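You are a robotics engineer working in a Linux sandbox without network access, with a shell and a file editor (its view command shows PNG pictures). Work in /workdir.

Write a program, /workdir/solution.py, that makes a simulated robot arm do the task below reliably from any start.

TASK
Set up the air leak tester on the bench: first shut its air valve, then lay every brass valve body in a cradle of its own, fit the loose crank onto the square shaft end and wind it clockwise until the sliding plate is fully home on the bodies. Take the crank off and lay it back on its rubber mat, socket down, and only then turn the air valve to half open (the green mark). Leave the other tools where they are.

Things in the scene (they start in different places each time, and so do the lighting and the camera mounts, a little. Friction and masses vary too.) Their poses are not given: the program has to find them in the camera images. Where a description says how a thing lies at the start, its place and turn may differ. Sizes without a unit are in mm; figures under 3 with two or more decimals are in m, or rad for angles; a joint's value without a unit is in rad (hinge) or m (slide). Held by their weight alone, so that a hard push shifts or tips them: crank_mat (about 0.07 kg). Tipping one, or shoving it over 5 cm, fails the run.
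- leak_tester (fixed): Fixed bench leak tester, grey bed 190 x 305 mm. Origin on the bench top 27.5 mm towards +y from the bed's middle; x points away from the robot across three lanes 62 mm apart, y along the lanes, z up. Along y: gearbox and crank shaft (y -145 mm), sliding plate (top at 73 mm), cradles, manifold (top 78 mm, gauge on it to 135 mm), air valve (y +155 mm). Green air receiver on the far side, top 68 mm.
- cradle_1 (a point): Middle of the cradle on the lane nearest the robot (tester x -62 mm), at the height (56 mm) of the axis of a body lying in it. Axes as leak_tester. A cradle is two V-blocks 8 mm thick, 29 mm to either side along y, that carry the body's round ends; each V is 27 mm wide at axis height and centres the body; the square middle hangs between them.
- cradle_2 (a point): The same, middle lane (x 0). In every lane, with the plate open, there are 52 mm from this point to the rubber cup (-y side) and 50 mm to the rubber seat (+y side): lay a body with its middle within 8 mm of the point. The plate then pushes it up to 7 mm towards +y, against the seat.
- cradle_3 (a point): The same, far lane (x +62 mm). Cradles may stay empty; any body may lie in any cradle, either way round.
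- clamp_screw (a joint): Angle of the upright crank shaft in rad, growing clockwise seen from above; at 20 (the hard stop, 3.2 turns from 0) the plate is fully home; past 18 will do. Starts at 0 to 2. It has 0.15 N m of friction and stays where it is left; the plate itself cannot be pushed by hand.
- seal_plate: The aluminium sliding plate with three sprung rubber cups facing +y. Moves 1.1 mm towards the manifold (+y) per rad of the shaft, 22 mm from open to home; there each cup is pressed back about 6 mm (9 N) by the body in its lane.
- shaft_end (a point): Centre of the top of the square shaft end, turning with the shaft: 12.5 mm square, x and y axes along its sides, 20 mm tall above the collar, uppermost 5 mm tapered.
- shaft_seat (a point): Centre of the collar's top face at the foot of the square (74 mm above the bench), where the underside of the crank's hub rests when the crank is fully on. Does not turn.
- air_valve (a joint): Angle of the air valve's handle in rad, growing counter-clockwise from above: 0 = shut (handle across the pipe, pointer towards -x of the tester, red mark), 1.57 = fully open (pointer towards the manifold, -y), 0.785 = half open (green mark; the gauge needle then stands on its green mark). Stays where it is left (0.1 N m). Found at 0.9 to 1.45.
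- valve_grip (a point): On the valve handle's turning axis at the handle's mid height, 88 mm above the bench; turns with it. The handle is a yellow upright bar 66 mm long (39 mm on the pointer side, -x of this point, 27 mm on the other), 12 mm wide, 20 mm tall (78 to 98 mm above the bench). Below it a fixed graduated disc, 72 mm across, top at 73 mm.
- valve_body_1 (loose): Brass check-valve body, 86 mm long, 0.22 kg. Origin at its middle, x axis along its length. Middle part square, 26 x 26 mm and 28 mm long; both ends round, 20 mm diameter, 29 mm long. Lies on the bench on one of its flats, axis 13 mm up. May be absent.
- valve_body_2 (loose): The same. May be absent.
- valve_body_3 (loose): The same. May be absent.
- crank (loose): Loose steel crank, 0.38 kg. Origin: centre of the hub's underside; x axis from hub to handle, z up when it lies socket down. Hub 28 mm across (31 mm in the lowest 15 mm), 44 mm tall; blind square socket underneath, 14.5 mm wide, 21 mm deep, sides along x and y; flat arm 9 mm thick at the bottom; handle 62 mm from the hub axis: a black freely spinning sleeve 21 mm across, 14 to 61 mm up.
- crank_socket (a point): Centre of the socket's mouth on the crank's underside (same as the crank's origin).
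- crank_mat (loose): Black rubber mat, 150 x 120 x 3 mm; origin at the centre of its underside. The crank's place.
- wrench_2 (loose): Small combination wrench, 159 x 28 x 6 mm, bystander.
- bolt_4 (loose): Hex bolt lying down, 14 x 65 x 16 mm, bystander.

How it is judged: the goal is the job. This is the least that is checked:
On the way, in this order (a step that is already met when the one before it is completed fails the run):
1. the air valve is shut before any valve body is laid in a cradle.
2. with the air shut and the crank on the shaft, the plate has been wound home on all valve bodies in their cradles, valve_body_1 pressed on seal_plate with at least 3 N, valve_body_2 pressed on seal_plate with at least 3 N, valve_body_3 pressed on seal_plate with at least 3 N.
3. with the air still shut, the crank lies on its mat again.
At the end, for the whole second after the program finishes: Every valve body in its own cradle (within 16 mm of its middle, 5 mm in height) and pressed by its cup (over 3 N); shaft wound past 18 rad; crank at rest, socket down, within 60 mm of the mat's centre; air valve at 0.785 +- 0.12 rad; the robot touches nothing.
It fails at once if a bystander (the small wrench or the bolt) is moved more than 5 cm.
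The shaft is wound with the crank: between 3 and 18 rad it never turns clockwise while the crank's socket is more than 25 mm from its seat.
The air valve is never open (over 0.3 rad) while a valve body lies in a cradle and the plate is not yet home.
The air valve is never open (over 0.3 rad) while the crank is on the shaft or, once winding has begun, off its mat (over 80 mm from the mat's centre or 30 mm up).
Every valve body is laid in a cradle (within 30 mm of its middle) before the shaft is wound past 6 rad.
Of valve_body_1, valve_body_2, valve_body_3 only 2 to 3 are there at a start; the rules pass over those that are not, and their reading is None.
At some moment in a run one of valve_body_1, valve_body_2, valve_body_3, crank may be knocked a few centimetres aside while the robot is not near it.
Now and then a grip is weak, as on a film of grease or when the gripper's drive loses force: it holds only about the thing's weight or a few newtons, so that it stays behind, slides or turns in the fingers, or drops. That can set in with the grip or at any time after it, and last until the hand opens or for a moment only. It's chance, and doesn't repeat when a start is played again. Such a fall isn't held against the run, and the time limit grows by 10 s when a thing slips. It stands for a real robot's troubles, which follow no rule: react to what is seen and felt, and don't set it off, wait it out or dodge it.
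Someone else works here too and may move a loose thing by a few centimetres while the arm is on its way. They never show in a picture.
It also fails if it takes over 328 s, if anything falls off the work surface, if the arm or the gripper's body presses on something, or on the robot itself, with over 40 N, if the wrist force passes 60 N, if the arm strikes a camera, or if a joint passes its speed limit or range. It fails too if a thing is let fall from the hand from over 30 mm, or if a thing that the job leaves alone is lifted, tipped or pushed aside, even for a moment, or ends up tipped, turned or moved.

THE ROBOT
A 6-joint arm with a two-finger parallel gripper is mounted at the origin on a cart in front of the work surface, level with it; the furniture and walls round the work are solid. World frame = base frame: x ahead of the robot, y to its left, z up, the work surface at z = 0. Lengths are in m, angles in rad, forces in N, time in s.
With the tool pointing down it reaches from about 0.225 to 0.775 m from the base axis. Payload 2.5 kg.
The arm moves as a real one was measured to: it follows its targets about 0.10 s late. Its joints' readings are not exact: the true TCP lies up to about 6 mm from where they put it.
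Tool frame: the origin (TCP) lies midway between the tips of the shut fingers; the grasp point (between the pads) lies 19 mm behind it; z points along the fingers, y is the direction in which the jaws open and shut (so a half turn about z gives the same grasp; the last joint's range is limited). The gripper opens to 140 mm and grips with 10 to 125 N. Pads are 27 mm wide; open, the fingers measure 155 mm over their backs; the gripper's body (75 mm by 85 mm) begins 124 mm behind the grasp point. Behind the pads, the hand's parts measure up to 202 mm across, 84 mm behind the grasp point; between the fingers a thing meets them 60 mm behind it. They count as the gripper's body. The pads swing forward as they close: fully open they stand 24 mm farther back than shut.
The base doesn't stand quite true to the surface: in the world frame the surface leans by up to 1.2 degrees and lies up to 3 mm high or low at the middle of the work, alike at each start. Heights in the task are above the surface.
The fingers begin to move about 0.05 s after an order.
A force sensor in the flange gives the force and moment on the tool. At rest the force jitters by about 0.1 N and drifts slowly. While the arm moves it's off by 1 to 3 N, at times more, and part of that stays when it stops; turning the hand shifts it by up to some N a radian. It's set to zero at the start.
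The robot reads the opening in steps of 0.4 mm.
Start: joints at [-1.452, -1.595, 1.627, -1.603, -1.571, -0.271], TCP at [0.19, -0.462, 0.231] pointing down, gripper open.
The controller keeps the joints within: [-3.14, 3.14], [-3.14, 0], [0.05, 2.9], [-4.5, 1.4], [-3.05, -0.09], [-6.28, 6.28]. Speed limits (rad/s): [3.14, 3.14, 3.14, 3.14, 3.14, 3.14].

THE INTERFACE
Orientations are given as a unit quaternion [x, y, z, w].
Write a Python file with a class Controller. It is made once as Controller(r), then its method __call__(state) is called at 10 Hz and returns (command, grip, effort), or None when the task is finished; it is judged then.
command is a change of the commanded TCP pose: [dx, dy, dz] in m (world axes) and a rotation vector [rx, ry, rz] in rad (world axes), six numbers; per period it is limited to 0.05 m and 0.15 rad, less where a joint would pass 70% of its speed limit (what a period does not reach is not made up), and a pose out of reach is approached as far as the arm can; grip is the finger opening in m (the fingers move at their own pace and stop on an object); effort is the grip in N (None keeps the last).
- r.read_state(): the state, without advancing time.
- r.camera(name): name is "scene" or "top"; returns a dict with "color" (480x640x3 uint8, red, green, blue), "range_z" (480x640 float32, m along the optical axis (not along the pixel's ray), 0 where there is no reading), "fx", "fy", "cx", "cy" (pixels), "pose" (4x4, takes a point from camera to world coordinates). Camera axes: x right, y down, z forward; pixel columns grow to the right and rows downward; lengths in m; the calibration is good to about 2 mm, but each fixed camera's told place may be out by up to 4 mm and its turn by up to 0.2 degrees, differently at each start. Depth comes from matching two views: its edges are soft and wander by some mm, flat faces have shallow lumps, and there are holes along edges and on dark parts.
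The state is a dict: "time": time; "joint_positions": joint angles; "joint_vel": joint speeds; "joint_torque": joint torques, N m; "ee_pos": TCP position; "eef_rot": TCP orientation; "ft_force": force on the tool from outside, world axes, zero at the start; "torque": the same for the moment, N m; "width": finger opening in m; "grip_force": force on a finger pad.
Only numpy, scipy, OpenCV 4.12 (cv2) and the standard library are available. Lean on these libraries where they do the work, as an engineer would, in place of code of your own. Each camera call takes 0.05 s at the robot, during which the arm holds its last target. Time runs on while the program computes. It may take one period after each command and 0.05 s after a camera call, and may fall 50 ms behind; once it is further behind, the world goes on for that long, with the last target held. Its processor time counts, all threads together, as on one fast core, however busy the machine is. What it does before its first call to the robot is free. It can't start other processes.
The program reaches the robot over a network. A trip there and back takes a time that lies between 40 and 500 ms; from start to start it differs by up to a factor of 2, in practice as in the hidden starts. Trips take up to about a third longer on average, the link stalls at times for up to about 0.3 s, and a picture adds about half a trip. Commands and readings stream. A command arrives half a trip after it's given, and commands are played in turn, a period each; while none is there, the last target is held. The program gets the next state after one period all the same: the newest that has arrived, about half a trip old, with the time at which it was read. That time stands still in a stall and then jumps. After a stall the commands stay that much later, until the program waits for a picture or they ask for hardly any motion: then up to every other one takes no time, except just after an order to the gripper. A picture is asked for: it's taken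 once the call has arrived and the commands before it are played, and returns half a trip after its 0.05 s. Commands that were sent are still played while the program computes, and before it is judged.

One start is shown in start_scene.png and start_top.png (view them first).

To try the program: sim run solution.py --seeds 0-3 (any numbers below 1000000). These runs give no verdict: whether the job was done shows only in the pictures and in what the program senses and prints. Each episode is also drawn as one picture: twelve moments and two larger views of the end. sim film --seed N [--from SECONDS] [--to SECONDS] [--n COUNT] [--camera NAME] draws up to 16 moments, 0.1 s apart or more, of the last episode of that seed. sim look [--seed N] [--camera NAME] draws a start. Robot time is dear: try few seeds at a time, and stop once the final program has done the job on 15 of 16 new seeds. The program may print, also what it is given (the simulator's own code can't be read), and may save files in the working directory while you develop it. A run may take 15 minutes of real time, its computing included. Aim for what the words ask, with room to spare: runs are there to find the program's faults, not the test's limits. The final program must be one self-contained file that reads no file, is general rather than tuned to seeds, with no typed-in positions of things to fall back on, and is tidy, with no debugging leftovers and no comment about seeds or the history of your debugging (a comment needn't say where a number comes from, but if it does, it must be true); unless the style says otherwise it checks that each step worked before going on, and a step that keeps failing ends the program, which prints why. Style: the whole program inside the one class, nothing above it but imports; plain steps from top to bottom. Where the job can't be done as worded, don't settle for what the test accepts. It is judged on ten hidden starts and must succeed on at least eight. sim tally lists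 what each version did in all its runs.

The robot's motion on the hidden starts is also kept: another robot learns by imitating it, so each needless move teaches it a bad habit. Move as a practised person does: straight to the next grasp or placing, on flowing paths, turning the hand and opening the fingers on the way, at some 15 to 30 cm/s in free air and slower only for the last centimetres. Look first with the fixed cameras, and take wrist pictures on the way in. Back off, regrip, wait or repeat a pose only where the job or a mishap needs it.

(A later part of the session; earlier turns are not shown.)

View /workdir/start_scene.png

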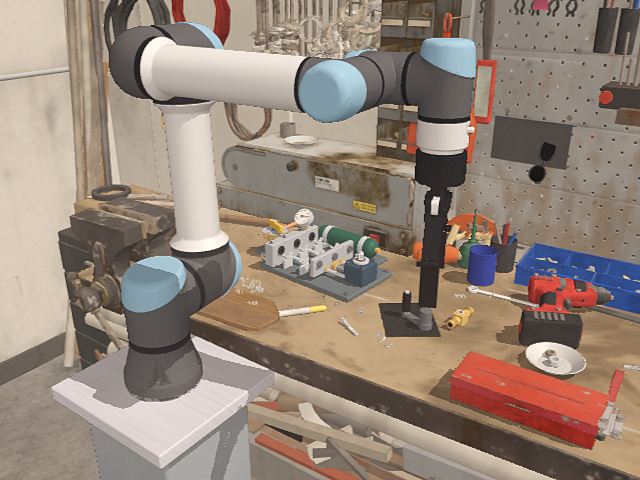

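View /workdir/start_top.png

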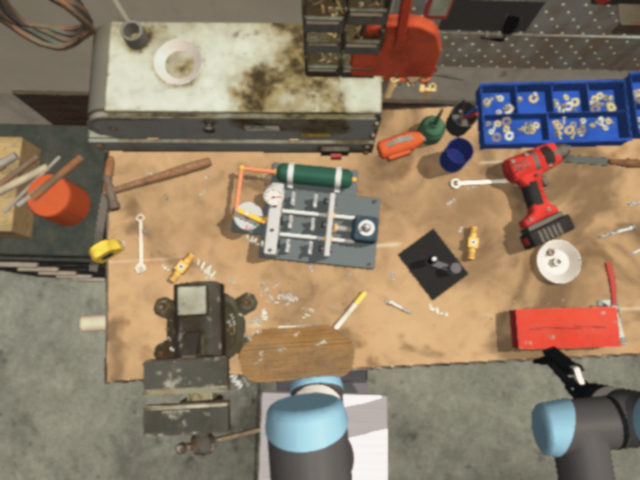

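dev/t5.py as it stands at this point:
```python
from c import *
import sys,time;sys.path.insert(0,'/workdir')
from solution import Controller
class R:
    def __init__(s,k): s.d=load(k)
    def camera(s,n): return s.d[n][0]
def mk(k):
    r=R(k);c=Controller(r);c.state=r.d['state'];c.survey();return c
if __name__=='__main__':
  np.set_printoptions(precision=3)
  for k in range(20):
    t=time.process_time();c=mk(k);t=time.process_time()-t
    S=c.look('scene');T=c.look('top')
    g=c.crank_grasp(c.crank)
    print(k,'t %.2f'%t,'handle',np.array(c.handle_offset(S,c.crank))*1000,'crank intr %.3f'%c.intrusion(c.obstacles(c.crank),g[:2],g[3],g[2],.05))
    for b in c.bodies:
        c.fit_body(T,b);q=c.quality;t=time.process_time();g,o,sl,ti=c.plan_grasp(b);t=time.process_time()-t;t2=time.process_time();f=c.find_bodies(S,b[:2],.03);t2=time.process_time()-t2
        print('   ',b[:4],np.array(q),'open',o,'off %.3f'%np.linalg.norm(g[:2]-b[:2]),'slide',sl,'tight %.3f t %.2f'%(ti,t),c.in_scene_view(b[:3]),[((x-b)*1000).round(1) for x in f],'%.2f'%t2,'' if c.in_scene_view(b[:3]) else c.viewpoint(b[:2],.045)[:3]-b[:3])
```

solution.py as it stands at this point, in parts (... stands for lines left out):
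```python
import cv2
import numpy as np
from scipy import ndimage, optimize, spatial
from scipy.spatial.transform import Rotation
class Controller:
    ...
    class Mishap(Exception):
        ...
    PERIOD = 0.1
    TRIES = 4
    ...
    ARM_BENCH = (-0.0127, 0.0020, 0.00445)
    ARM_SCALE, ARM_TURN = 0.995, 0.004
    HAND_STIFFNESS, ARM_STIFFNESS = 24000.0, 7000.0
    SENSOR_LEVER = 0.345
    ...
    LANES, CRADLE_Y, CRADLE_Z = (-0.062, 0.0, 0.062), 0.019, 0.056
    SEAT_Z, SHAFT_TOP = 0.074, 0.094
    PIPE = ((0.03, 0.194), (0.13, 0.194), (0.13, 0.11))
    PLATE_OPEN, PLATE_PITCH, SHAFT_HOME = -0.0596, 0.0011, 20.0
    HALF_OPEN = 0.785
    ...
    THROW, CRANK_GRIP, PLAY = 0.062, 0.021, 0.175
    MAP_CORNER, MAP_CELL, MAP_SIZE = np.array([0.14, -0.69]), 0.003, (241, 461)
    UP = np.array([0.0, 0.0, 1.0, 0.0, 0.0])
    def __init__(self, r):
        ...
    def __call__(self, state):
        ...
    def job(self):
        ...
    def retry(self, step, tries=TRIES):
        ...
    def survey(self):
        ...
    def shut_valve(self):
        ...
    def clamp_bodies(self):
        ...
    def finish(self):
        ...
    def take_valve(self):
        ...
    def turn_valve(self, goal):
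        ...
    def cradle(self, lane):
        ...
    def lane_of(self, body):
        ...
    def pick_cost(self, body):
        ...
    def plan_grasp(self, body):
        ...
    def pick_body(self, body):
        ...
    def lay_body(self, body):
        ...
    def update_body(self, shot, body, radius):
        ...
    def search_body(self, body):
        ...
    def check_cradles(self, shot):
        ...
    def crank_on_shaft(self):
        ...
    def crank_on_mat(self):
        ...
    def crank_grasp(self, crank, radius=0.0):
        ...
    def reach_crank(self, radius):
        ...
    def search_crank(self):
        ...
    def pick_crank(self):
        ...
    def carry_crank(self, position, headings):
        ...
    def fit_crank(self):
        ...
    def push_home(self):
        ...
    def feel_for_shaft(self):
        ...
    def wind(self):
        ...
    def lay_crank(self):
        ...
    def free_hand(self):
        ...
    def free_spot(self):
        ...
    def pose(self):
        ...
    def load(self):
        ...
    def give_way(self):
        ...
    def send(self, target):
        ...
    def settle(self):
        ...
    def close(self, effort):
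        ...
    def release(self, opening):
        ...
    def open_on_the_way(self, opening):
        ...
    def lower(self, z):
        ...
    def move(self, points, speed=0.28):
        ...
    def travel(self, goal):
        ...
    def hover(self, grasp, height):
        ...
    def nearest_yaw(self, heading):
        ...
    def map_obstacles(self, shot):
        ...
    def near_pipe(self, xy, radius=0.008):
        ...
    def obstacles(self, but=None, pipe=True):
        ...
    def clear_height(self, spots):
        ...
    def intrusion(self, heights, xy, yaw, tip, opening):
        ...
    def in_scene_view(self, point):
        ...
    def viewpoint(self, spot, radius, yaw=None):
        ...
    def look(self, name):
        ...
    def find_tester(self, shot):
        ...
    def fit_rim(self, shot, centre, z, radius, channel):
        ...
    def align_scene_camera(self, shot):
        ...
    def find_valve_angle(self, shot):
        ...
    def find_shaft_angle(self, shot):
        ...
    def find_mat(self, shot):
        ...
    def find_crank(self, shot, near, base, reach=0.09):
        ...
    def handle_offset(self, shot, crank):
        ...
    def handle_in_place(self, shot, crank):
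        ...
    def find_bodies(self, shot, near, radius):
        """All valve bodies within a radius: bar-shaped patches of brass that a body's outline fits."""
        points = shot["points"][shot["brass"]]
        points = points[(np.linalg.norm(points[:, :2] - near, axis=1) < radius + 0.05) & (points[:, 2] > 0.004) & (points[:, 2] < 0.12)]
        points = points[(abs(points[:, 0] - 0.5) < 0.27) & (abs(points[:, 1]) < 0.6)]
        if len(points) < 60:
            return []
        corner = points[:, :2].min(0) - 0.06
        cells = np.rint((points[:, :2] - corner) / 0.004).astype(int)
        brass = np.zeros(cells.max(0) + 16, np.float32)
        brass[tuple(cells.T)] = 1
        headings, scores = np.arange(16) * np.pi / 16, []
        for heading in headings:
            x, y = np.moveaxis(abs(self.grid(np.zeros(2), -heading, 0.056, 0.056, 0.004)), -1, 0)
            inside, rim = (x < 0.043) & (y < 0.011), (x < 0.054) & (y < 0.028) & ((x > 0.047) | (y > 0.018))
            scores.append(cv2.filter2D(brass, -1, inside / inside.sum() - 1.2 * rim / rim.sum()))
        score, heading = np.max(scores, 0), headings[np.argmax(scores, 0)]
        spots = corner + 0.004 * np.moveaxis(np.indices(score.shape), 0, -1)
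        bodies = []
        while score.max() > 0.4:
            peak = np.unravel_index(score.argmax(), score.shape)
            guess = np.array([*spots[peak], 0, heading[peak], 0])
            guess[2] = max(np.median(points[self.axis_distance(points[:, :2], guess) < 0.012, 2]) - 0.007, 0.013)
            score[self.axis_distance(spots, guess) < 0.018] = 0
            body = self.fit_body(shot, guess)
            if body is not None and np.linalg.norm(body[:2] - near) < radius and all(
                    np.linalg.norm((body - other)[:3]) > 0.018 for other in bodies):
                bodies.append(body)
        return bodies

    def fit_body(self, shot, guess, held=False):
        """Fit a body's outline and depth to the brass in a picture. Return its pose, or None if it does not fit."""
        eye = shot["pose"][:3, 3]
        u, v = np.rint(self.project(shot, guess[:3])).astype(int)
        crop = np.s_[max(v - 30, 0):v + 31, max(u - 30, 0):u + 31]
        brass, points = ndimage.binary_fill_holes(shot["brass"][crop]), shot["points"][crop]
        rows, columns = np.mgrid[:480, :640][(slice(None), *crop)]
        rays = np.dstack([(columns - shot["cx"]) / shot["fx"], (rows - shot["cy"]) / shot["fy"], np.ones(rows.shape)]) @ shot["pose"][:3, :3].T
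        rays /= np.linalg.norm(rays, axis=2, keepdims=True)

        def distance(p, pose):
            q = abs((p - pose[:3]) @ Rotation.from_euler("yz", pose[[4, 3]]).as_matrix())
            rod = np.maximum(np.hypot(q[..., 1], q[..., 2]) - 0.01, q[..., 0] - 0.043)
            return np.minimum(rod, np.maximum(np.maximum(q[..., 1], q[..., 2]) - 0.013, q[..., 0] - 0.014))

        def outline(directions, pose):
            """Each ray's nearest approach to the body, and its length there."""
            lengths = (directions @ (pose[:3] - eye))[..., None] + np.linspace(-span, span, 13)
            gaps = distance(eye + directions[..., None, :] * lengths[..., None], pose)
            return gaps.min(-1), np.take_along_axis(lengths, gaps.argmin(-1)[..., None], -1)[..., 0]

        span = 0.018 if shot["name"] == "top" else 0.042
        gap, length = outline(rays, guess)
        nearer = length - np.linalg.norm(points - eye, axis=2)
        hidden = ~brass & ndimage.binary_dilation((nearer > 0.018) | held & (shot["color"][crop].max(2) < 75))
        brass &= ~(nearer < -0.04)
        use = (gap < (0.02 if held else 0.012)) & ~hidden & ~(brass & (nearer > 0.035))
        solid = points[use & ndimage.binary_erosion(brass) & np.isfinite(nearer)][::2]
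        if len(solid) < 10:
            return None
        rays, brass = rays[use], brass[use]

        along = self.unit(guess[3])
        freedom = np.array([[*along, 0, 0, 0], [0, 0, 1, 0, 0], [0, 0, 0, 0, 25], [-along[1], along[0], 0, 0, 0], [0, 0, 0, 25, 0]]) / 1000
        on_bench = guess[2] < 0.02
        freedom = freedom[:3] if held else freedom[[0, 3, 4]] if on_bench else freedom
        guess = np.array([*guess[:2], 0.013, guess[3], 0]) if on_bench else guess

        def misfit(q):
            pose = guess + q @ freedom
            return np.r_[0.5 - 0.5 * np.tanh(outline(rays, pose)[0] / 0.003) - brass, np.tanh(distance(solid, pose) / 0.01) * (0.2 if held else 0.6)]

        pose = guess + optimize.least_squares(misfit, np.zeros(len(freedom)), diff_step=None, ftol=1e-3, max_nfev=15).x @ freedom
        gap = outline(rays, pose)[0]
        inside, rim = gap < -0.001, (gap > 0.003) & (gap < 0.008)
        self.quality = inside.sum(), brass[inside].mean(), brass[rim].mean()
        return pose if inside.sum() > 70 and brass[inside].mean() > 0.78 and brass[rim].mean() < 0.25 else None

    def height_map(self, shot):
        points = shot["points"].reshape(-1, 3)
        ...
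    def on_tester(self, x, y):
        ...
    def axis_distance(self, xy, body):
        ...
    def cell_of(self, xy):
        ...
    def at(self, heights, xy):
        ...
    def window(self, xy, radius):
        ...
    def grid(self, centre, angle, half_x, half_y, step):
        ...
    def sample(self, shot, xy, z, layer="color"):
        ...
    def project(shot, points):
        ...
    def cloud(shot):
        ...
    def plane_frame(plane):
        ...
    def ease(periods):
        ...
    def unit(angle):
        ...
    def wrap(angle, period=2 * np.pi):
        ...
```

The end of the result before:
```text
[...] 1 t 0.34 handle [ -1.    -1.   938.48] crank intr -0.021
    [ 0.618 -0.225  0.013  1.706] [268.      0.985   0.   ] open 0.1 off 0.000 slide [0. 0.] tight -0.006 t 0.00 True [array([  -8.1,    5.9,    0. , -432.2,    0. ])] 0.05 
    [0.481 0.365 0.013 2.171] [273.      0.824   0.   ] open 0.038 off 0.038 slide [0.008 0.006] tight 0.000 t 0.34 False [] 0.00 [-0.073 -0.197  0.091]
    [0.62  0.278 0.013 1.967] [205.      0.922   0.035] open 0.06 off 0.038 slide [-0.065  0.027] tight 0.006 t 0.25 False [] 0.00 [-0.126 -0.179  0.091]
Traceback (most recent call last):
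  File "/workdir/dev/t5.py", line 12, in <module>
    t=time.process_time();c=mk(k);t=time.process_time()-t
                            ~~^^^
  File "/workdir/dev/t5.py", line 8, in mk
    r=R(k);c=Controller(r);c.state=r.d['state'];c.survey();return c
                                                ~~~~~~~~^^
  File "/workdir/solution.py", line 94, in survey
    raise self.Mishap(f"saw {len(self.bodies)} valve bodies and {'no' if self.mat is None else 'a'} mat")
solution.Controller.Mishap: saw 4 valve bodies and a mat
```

```bash
cd /workdir; cat > dev/t6.py <<'E'
from t5 import *
import solution
def draw(c,shot,b,col=(0,0,255),im=None,u0=None):
    u,v=np.rint(c.project(shot,b[:3])).astype(int) if u0 is None else u0
    if im is None:
        im=shot['color'][v-30:v+31,u-30:u+31].copy();m=shot['brass'][v-30:v+31,u-30:u+31];im[m]=im[m]*.5+[0,128,0]
        im=cv2.resize(im.astype(np.uint8)[...,::-1],(244,244),interpolation=0)
    from scipy.spatial.transform import Rotation as Ro
    Rm=Ro.from_euler('yz',b[[4,3]]).as_matrix();a=np.linspace(0,6.28,16)
    for P in (np.array([[x,y,z] for x in(-.014,.014) for y in(-.013,.013) for z in(-.013,.013)]),np.array([[x,.01*np.cos(t),.01*np.sin(t)] for x in(-.043,.043) for t in a])):
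        q=(c.project(shot,P@Rm.T+b[:3])-[u-30.5,v-30.5])*4
        cv2.polylines(im,[cv2.convexHull(q.astype(np.int32))],True,col)
    return im
def sheet(A,n=7):
    while len(A)%n:A.append(A[0]*0)
    cv2.imwrite('/workdir/pics/a.png',np.vstack([np.hstack(A[i:i+n]) for i in range(0,len(A),n)]))
if __name__=='__main__':
  A=[];fb=Controller.fit_body;lsq=so.least_squares
  def f(s,shot,g,held=False):
    s.quality=None;r=fb(s,shot,g,held);im=draw(s,shot,g,(255,0,0));u0=np.rint(s.project(shot,g[:3])).astype(int)
    if r is not None:draw(s,shot,r,(0,0,255),im,u0)
    cv2.putText(im,'%d %s'%(k,np.round(s.quality,2) if s.quality else None),(2,15),0,.45,(255,255,255));A.append(im);return r
  Controller.fit_body=f
  for k in eval(sys.argv[1]):
    try:
        c=mk(k);S=c.look('scene')
        for b in c.bodies:
            if c.in_scene_view(b[:3]):c.find_bodies(S,b[:2],.03)
    except Controller.Mishap as e:print(k,e)
  sheet(A)
E
python3 dev/t6.py "range(7)"
```

View /workdir/pics/a.png

```text
2 saw 4 valve bodies and a mat
3 saw 4 valve bodies and a mat
```

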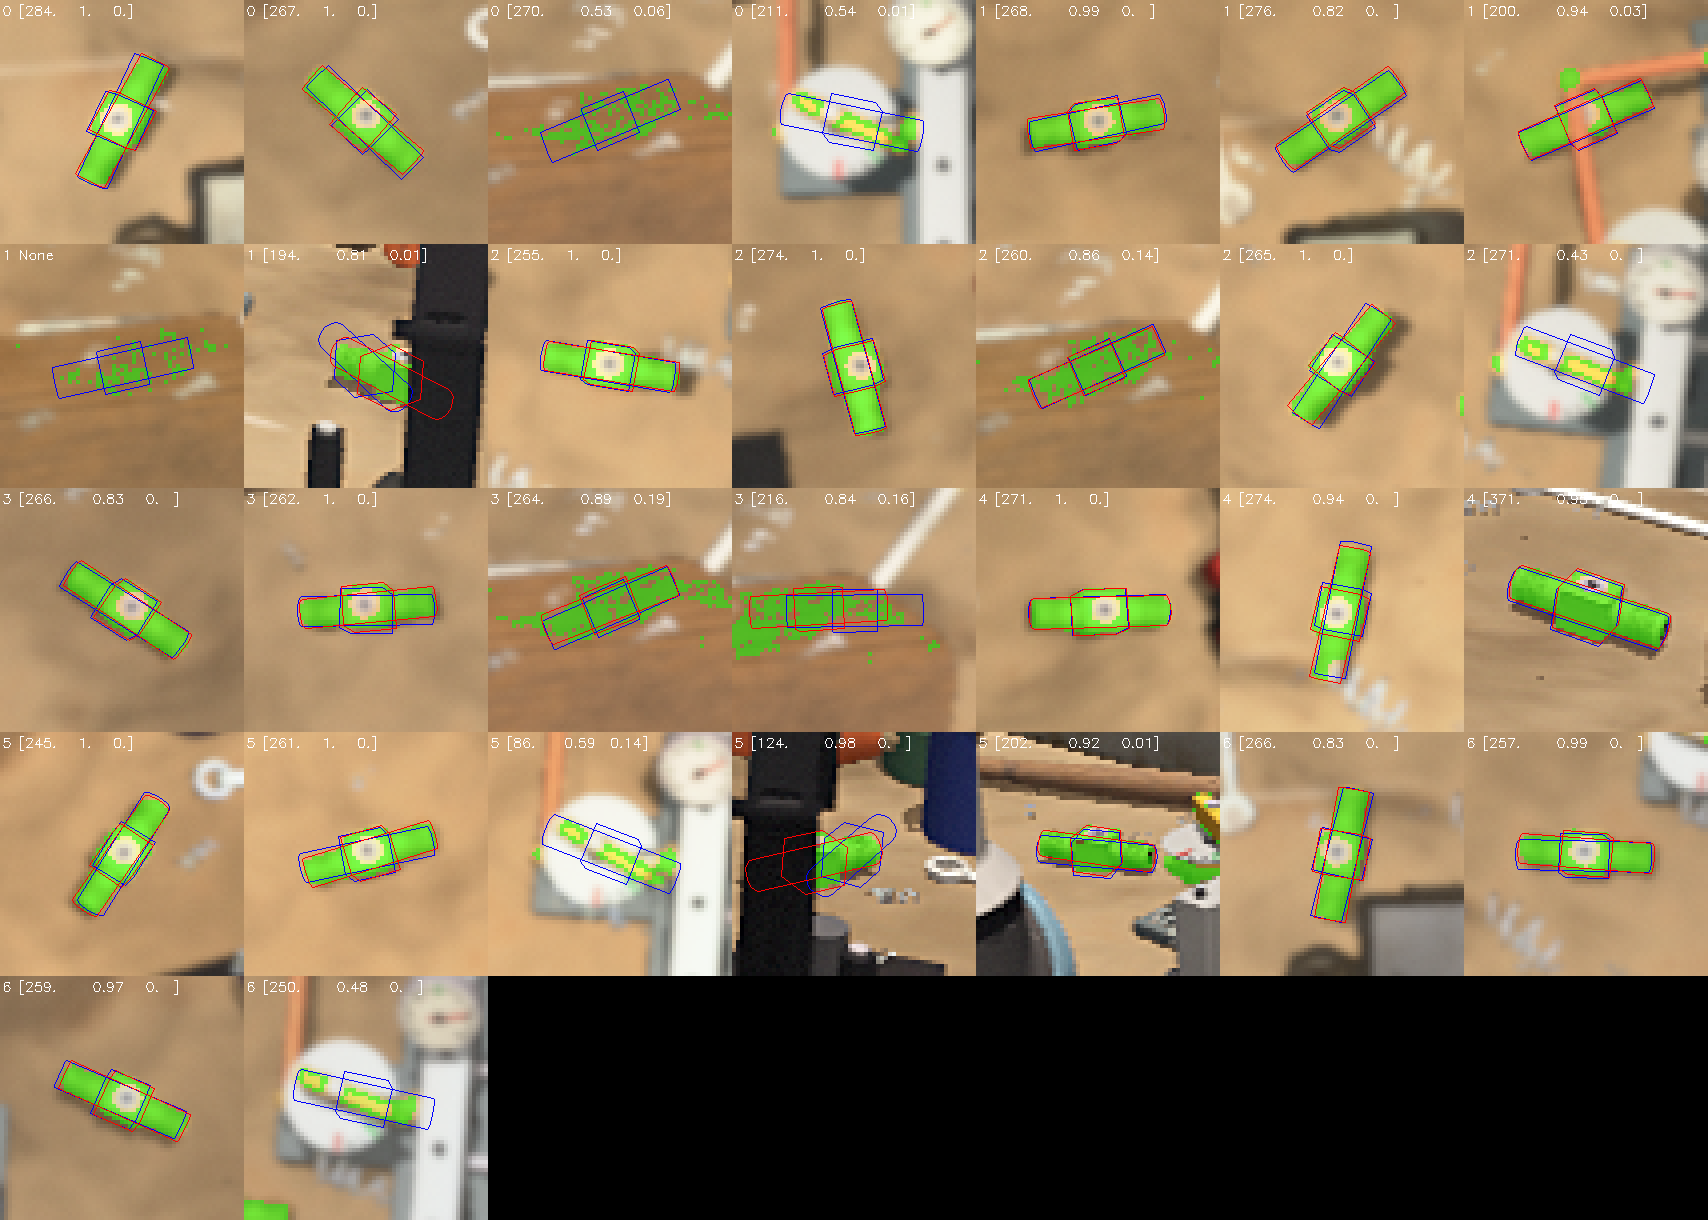

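```bash
cd /workdir; python3 - <<'E'
s=open('solution.py').read()
s=s.replace('''        points = points[(abs(points[:, 0] - 0.5) < 0.27) & (abs(points[:, 1]) < 0.6)]
''','''        on_valve = (np.linalg.norm(points[:, :2] - self.valve, axis=1) < 0.042) & (points[:, 2] > 0.05)
        points = points[(abs(points[:, 0] - 0.5) < 0.27) & (abs(points[:, 1]) < 0.6) & ~on_valve]
''')
s=s.replace('''            body = self.fit_body(shot, guess)
''','''            body = self.fit_body(shot, guess, least_shown=0.6 if shot["name"] == "top" else 0.85)
''')
s=s.replace("def fit_body(self, shot, guess, held=False):","def fit_body(self, shot, guess, held=False, least_shown=0.3):")
s=s.replace('''        brass &= ~(nearer < -0.04)
''','''        hidden |= ~brass & (np.linalg.norm(np.cross(rays, guess[:3] + [0, 0, 0.013] - eye), axis=2) < 0.009)
        brass &= ~(nearer < -0.04)
''')
s=s.replace('''        if len(solid) < 10:
            return None
        rays, brass = rays[use], brass[use]
''','''        if len(solid) < 10 or np.median(shot["yellow"][crop][use & brass]) < 0.115:
            return None
''')
s=s.replace('''outline(rays, pose)[0] / 0.003) - brass, np.tanh(distance(solid, pose) / 0.01) * (0.2 if held else 0.6)]''','''outline(rays[use], pose)[0] / 0.003) - brass[use],
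                         np.tanh(distance(solid, pose) / 0.01) * (0.2 if held else 0.6)]''')
s=s.replace('''np.zeros(len(freedom)), diff_step=None, ftol=1e-3, max_nfev=15)''','''np.zeros(len(freedom)), x_scale=3, ftol=1e-3, max_nfev=15)''')
s=s.replace('''        inside, rim = gap < -0.001, (gap > 0.003) & (gap < 0.008)
        self.quality = inside.sum(), brass[inside].mean(), brass[rim].mean()
        return pose if inside.sum() > 70 and brass[inside].mean() > 0.78 and brass[rim].mean() < 0.25 else None
''','''        inside, rim = gap < -0.001, (gap > 0.003) & (gap < 0.008)
        shown = (inside & ~hidden).sum()
        self.quality = shown / inside.sum(), brass[inside].sum() / shown, brass[rim].mean()
        fits = shown > least_shown * inside.sum() and brass[inside].sum() > 0.78 * shown and brass[rim].mean() < 0.25
        return pose if fits else None
''')
open('solution.py','w').write(s)
E
OMP_NUM_THREADS=1 python3 dev/t5.py
cat > dev/t7.py <<'E'
from t5 import *
A=[]
for k in (1,6,12,14):
    c=mk(k);h=c.obstacles()[::-1,::-1][20:210,40:420];A.append(cv2.applyColorMap(np.clip(h/.03*255,0,255).astype(np.uint8),cv2.COLORMAP_TURBO))
cv2.imwrite('pics/a.png',cv2.resize(np.vstack([np.hstack(A[:2]),np.hstack(A[2:])]),None,fx=2.5,fy=2.5,interpolation=0))
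E
python3 dev/t7.py
```

View /workdir/pics/a.png

```text
0 t 0.60 handle [  1.      0.    624.749] crank intr -0.021
    [0.447 0.441 0.013 2.676] [1.    0.996 0.   ] open 0.06 off 0.000 slide [0. 0.] tight -0.004 t 0.01 False [] 0.00 [ 0.05  -0.214  0.089]
    [ 0.644 -0.253  0.013  0.851] [1.    0.996 0.   ] open 0.1 off 0.000 slide [0. 0.] tight -0.004 t 0.00 True [] 0.00 
1 t 0.52 handle [ -1.    -1.   938.48] crank intr -0.021
    [ 0.618 -0.225  0.013  1.706] [1.    0.985 0.   ] open 0.1 off 0.000 slide [0. 0.] tight -0.006 t 0.01 True [] 0.06 
    [0.481 0.365 0.013 2.175] [0.852 0.945 0.   ] open 0.038 off 0.005 slide [0. 0.] tight 0.002 t 0.28 False [] 0.00 [-0.073 -0.197  0.091]
    [0.62  0.278 0.013 1.966] [0.743 0.941 0.026] open 0.06 off 0.038 slide [-0.065  0.027] tight 0.006 t 0.45 False [] 0.00 [-0.126 -0.179  0.091]
2 t 0.57 handle [ -1.      0.    901.221] crank intr -0.021
    [0.536 0.25  0.013 1.379] [1.    0.996 0.   ] open 0.1 off 0.000 slide [0. 0.] tight -0.004 t 0.00 True [array([-1.2, -1.6,  0. , 11.7,  0. ])] 0.04 
    [ 0.547 -0.416  0.013  0.195] [1. 1. 0.] open 0.1 off 0.000 slide [0. 0.] tight -0.004 t 0.00 True [array([-1. , -0.2,  0. , -2.2,  0. ])] 0.03 
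    [0.573 0.373 0.013 2.444] [1. 1. 0.] open 0.1 off 0.000 slide [0. 0.] tight -0.003 t 0.00 True [] 0.01 
3 t 0.36 handle [  0.      0.    912.598] crank intr -0.021
    [ 0.57  -0.354  0.013  0.948] [0.852 0.965 0.   ] open 0.1 off 0.000 slide [0. 0.] tight -0.002 t 0.00 True [array([-0.7,  0.3,  0. ,  3.6,  0. ])] 0.04 
    [0.608 0.379 0.013 1.654] [1.    0.992 0.   ] open 0.1 off 0.000 slide [0. 0.] tight -0.005 t 0.00 True [array([ -0.3,  -3.8,   0. , -17.6,   0. ])] 0.03 
4 t 0.36 handle [ -2.      0.    752.812] crank intr -0.021
    [ 0.566 -0.432  0.013  1.567] [1. 1. 0.] open 0.1 off 0.000 slide [0. 0.] tight -0.004 t 0.00 True [array([1.7, 1.6, 0. , 1.4, 0. ])] 0.04 
    [0.507 0.334 0.013 2.914] [0.996 0.932 0.   ] open 0.1 off 0.000 slide [0. 0.] tight -0.004 t 0.00 False [] 0.00 [-0.073 -0.179  0.077]
5 t 0.34 handle [  -1.       0.    1124.767] crank intr -0.021
    [ 0.651 -0.271  0.013  2.513] [1. 1. 0.] open 0.1 off 0.000 slide [0. 0.] tight -0.004 t 0.00 True [] 0.05 
    [0.608 0.329 0.013 1.862] [1.    0.996 0.   ] open 0.1 off 0.000 slide [0. 0.] tight -0.005 t 0.00 True [array([ -5. ,  -2.4,   0. , -21.4,   0. ])] 0.04 
6 t 0.34 handle [  0.     -1.    678.047] crank intr -0.021
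    [0.442 0.408 0.013 3.014] [0.86  0.949 0.   ] open 0.046 off 0.005 slide [0. 0.] tight -0.004 t 0.07 False [] 0.00 [-0.02  -0.232  0.094]
    [0.511 0.274 0.013 1.515] [0.996 0.992 0.   ] open 0.08 off 0.000 slide [0. 0.] tight -0.006 t 0.00 False [array([  1.5,  -1.6,   0. , -41.3,   0. ])] 0.03 [-0.02  -0.161  0.092]
    [ 0.665 -0.223  0.013  1.162] [1.    0.973 0.   ] open 0.1 off 0.000 slide [0. 0.] tight -0.004 t 0.00 True [] 0.00 
7 t 0.33 handle [  0.      0.    804.909] crank intr -0.021
    [0.671 0.267 0.013 2.999] [1.    0.996 0.048] open 0.1 off 0.000 slide [0. 0.] tight -0.005 t 0.00 True [array([   -0.6,    -5.3,     0. , -3180. ,     0. ])] 0.03 
    [ 0.538 -0.317  0.013  1.896] [1. 1. 0.] open 0.1 off 0.000 slide [0. 0.] tight -0.005 t 0.00 True [] 0.04 
    [0.582 0.277 0.013 0.292] [1.    1.    0.036] open 0.1 off 0.000 slide [0. 0.] tight -0.004 t 0.00 True [array([ -0.6,  -4.6,   0. , -11.4,   0. ])] 0.03 
8 t 0.49 handle [  0.      0.    547.328] crank intr -0.021
    [ 0.583 -0.401  0.013  2.516] [1.    0.992 0.   ] open 0.1 off 0.000 slide [0. 0.] tight -0.005 t 0.01 True [array([ 3.6,  0.9,  0. , 15. ,  0. ])] 0.07 
    [0.65  0.279 0.013 2.222] [0.835 0.926 0.   ] open 0.1 off 0.000 slide [0. 0.] tight -0.004 t 0.01 False [] 0.00 [-0.126  0.032  0.077]
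9 t 0.47 handle [-17.      8.    106.598] crank intr -0.021
    [0.529 0.415 0.013 1.505] [1. 1. 0.] open 0.1 off 0.000 slide [0. 0.] tight -0.003 t 0.01 False [] 0.00 [-0.038 -0.214  0.082]
    [0.613 0.289 0.013 2.727] [1. 1. 0.] open 0.1 off 0.000 slide [0. 0.] tight -0.003 t 0.01 True [array([ -1.4,  -2.5,   0. , -77.1,   0. ])] 0.04 
10 t 0.47 handle [  0.     -1.    514.964] crank intr -0.021
    [0.602 0.361 0.013 1.002] [1. 1. 0.] open 0.1 off 0.000 slide [0. 0.] tight -0.003 t 0.01 True [array([ -0.8,  -1.4,   0. , -28.8,   0. ])] 0.05 
    [0.536 0.423 0.013 0.289] [1.    0.996 0.   ] open 0.1 off 0.000 slide [0. 0.] tight -0.002 t 0.01 False [] 0.00 [-0.02  -0.197  0.077]
11 t 0.51 handle [  0.     -1.    984.946] crank intr -0.013
    [0.59  0.348 0.013 0.027] [1. 1. 0.] open 0.1 off 0.000 slide [0. 0.] tight -0.005 t 0.00 True [array([2.6, 2. , 0. , 9.3, 0. ])] 0.03 
    [0.49  0.392 0.013 1.435] [1.    0.996 0.   ] open 0.1 off 0.000 slide [0. 0.] tight -0.004 t 0.00 False [] 0.00 [-0.02  -0.197  0.079]
    [ 0.509 -0.335  0.013  2.277] [1. 1. 0.] open 0.1 off 0.000 slide [0. 0.] tight -0.004 t 0.00 True [] 0.04 
12 t 0.34 handle [ 25.    -11.    572.364] crank intr -0.021
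    [0.537 0.438 0.013 0.127] [1.    0.985 0.   ] open 0.1 off 0.000 slide [0. 0.] tight -0.004 t 0.00 False [] 0.00 [-0.056 -0.232  0.091]
    [0.632 0.313 0.013 2.602] [0.84  0.949 0.   ] open 0.1 off 0.000 slide [0. 0.] tight -0.003 t 0.00 False [array([ -0.4,  -4. ,   0. , -67.9,   0. ])] 0.04 [-0.126 -0.179  0.106]
    [ 0.681 -0.215  0.013  1.905] [1. 1. 0.] open 0.1 off 0.000 slide [0. 0.] tight -0.004 t 0.00 True [] 0.00 
13 t 0.32 handle [   1.      -1.    1067.904] crank intr -0.021
    [0.657 0.28  0.013 2.535] [1.    0.996 0.   ] open 0.046 off 0.000 slide [0. 0.] tight 0.018 t 0.23 False [] 0.00 [-0.144 -0.179  0.091]
    [0.529 0.403 0.013 2.248] [1. 1. 0.] open 0.1 off 0.000 slide [0. 0.] tight -0.004 t 0.00 False [] 0.00 [-0.056 -0.214  0.091]
    [0.687 0.255 0.013 2.461] [0.835 0.798 0.167] open 0.038 off 0.030 slide [-0.002  0.02 ] tight 0.018 t 0.21 False [] 0.00 [-0.161 -0.161  0.094]
14 t 0.38 handle [  0.      0.    517.767] crank intr -0.021
    [0.564 0.374 0.013 0.936] [1.    0.996 0.   ] open 0.1 off 0.000 slide [0. 0.] tight -0.004 t 0.00 True [] 0.00 
    [ 0.498 -0.266  0.013  2.132] [1.    0.996 0.   ] open 0.1 off 0.000 slide [0. 0.] tight -0.004 t 0.00 True [] 0.06 
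    [0.437 0.457 0.013 1.315] [1. 1. 0.] open 0.1 off 0.000 slide [0. 0.] tight -0.004 t 0.00 False [] 0.00 [ 0.103 -0.02   0.077]
15 t 0.32 handle [   0.     -1.   1193.99] crank intr -0.021
    [ 0.562 -0.422  0.013  1.365] [1.    0.996 0.   ] open 0.1 off 0.000 slide [0. 0.] tight -0.005 t 0.00 True [array([-1.7,  0.2,  0. ,  1.8,  0. ])] 0.03 
    [0.546 0.467 0.013 1.771] [1.    0.986 0.   ] open 0.1 off 0.000 slide [0. 0.] tight -0.001 t 0.00 False [] 0.00 [-0.144 -0.003  0.077]
16 t 0.45 handle [ 13.    -19.    147.779] crank intr -0.021
    [ 0.494 -0.296  0.013  0.671] [1. 1. 0.] open 0.1 off 0.000 slide [0. 0.] tight -0.003 t 0.01 True [] 0.02 
    [0.639 0.21  0.013 2.539] [1. 1. 0.] open 0.038 off 0.000 slide [0. 0.] tight -0.003 t 0.07 False [] 0.01 [-0.126 -0.144  0.105]
17 t 0.79 handle [ 30.    -19.    135.208] crank intr -0.021
    [ 0.628 -0.239  0.013  0.399] [0.985 0.993 0.   ] open 0.1 off 0.000 slide [0. 0.] tight -0.002 t 0.01 True [] 0.00 
    [0.558 0.37  0.013 0.453] [1.    0.982 0.008] open 0.1 off 0.005 slide [0. 0.] tight -0.003 t 0.05 False [] 0.02 [-0.091 -0.197  0.088]
    [0.492 0.369 0.013 0.593] [1.    0.964 0.   ] open 0.038 off 0.005 slide [0. 0.] tight -0.005 t 0.07 False [] 0.00 [-0.038 -0.197  0.088]
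Traceback (most recent call last):
  File "/workdir/dev/t5.py", line 12, in <module>
    t=time.process_time();c=mk(k);t=time.process_time()-t
                            ~~^^^
  File "/workdir/dev/t5.py", line 8, in mk
    r=R(k);c=Controller(r);c.state=r.d['state'];c.survey();return c
                                                ~~~~~~~~^^
  File "/workdir/solution.py", line 94, in survey
    raise self.Mishap(f"saw {len(self.bodies)} valve bodies and {'no' if self.mat is None else 'a'} mat")
solution.Controller.Mishap: saw 2 valve bodies and no mat
```

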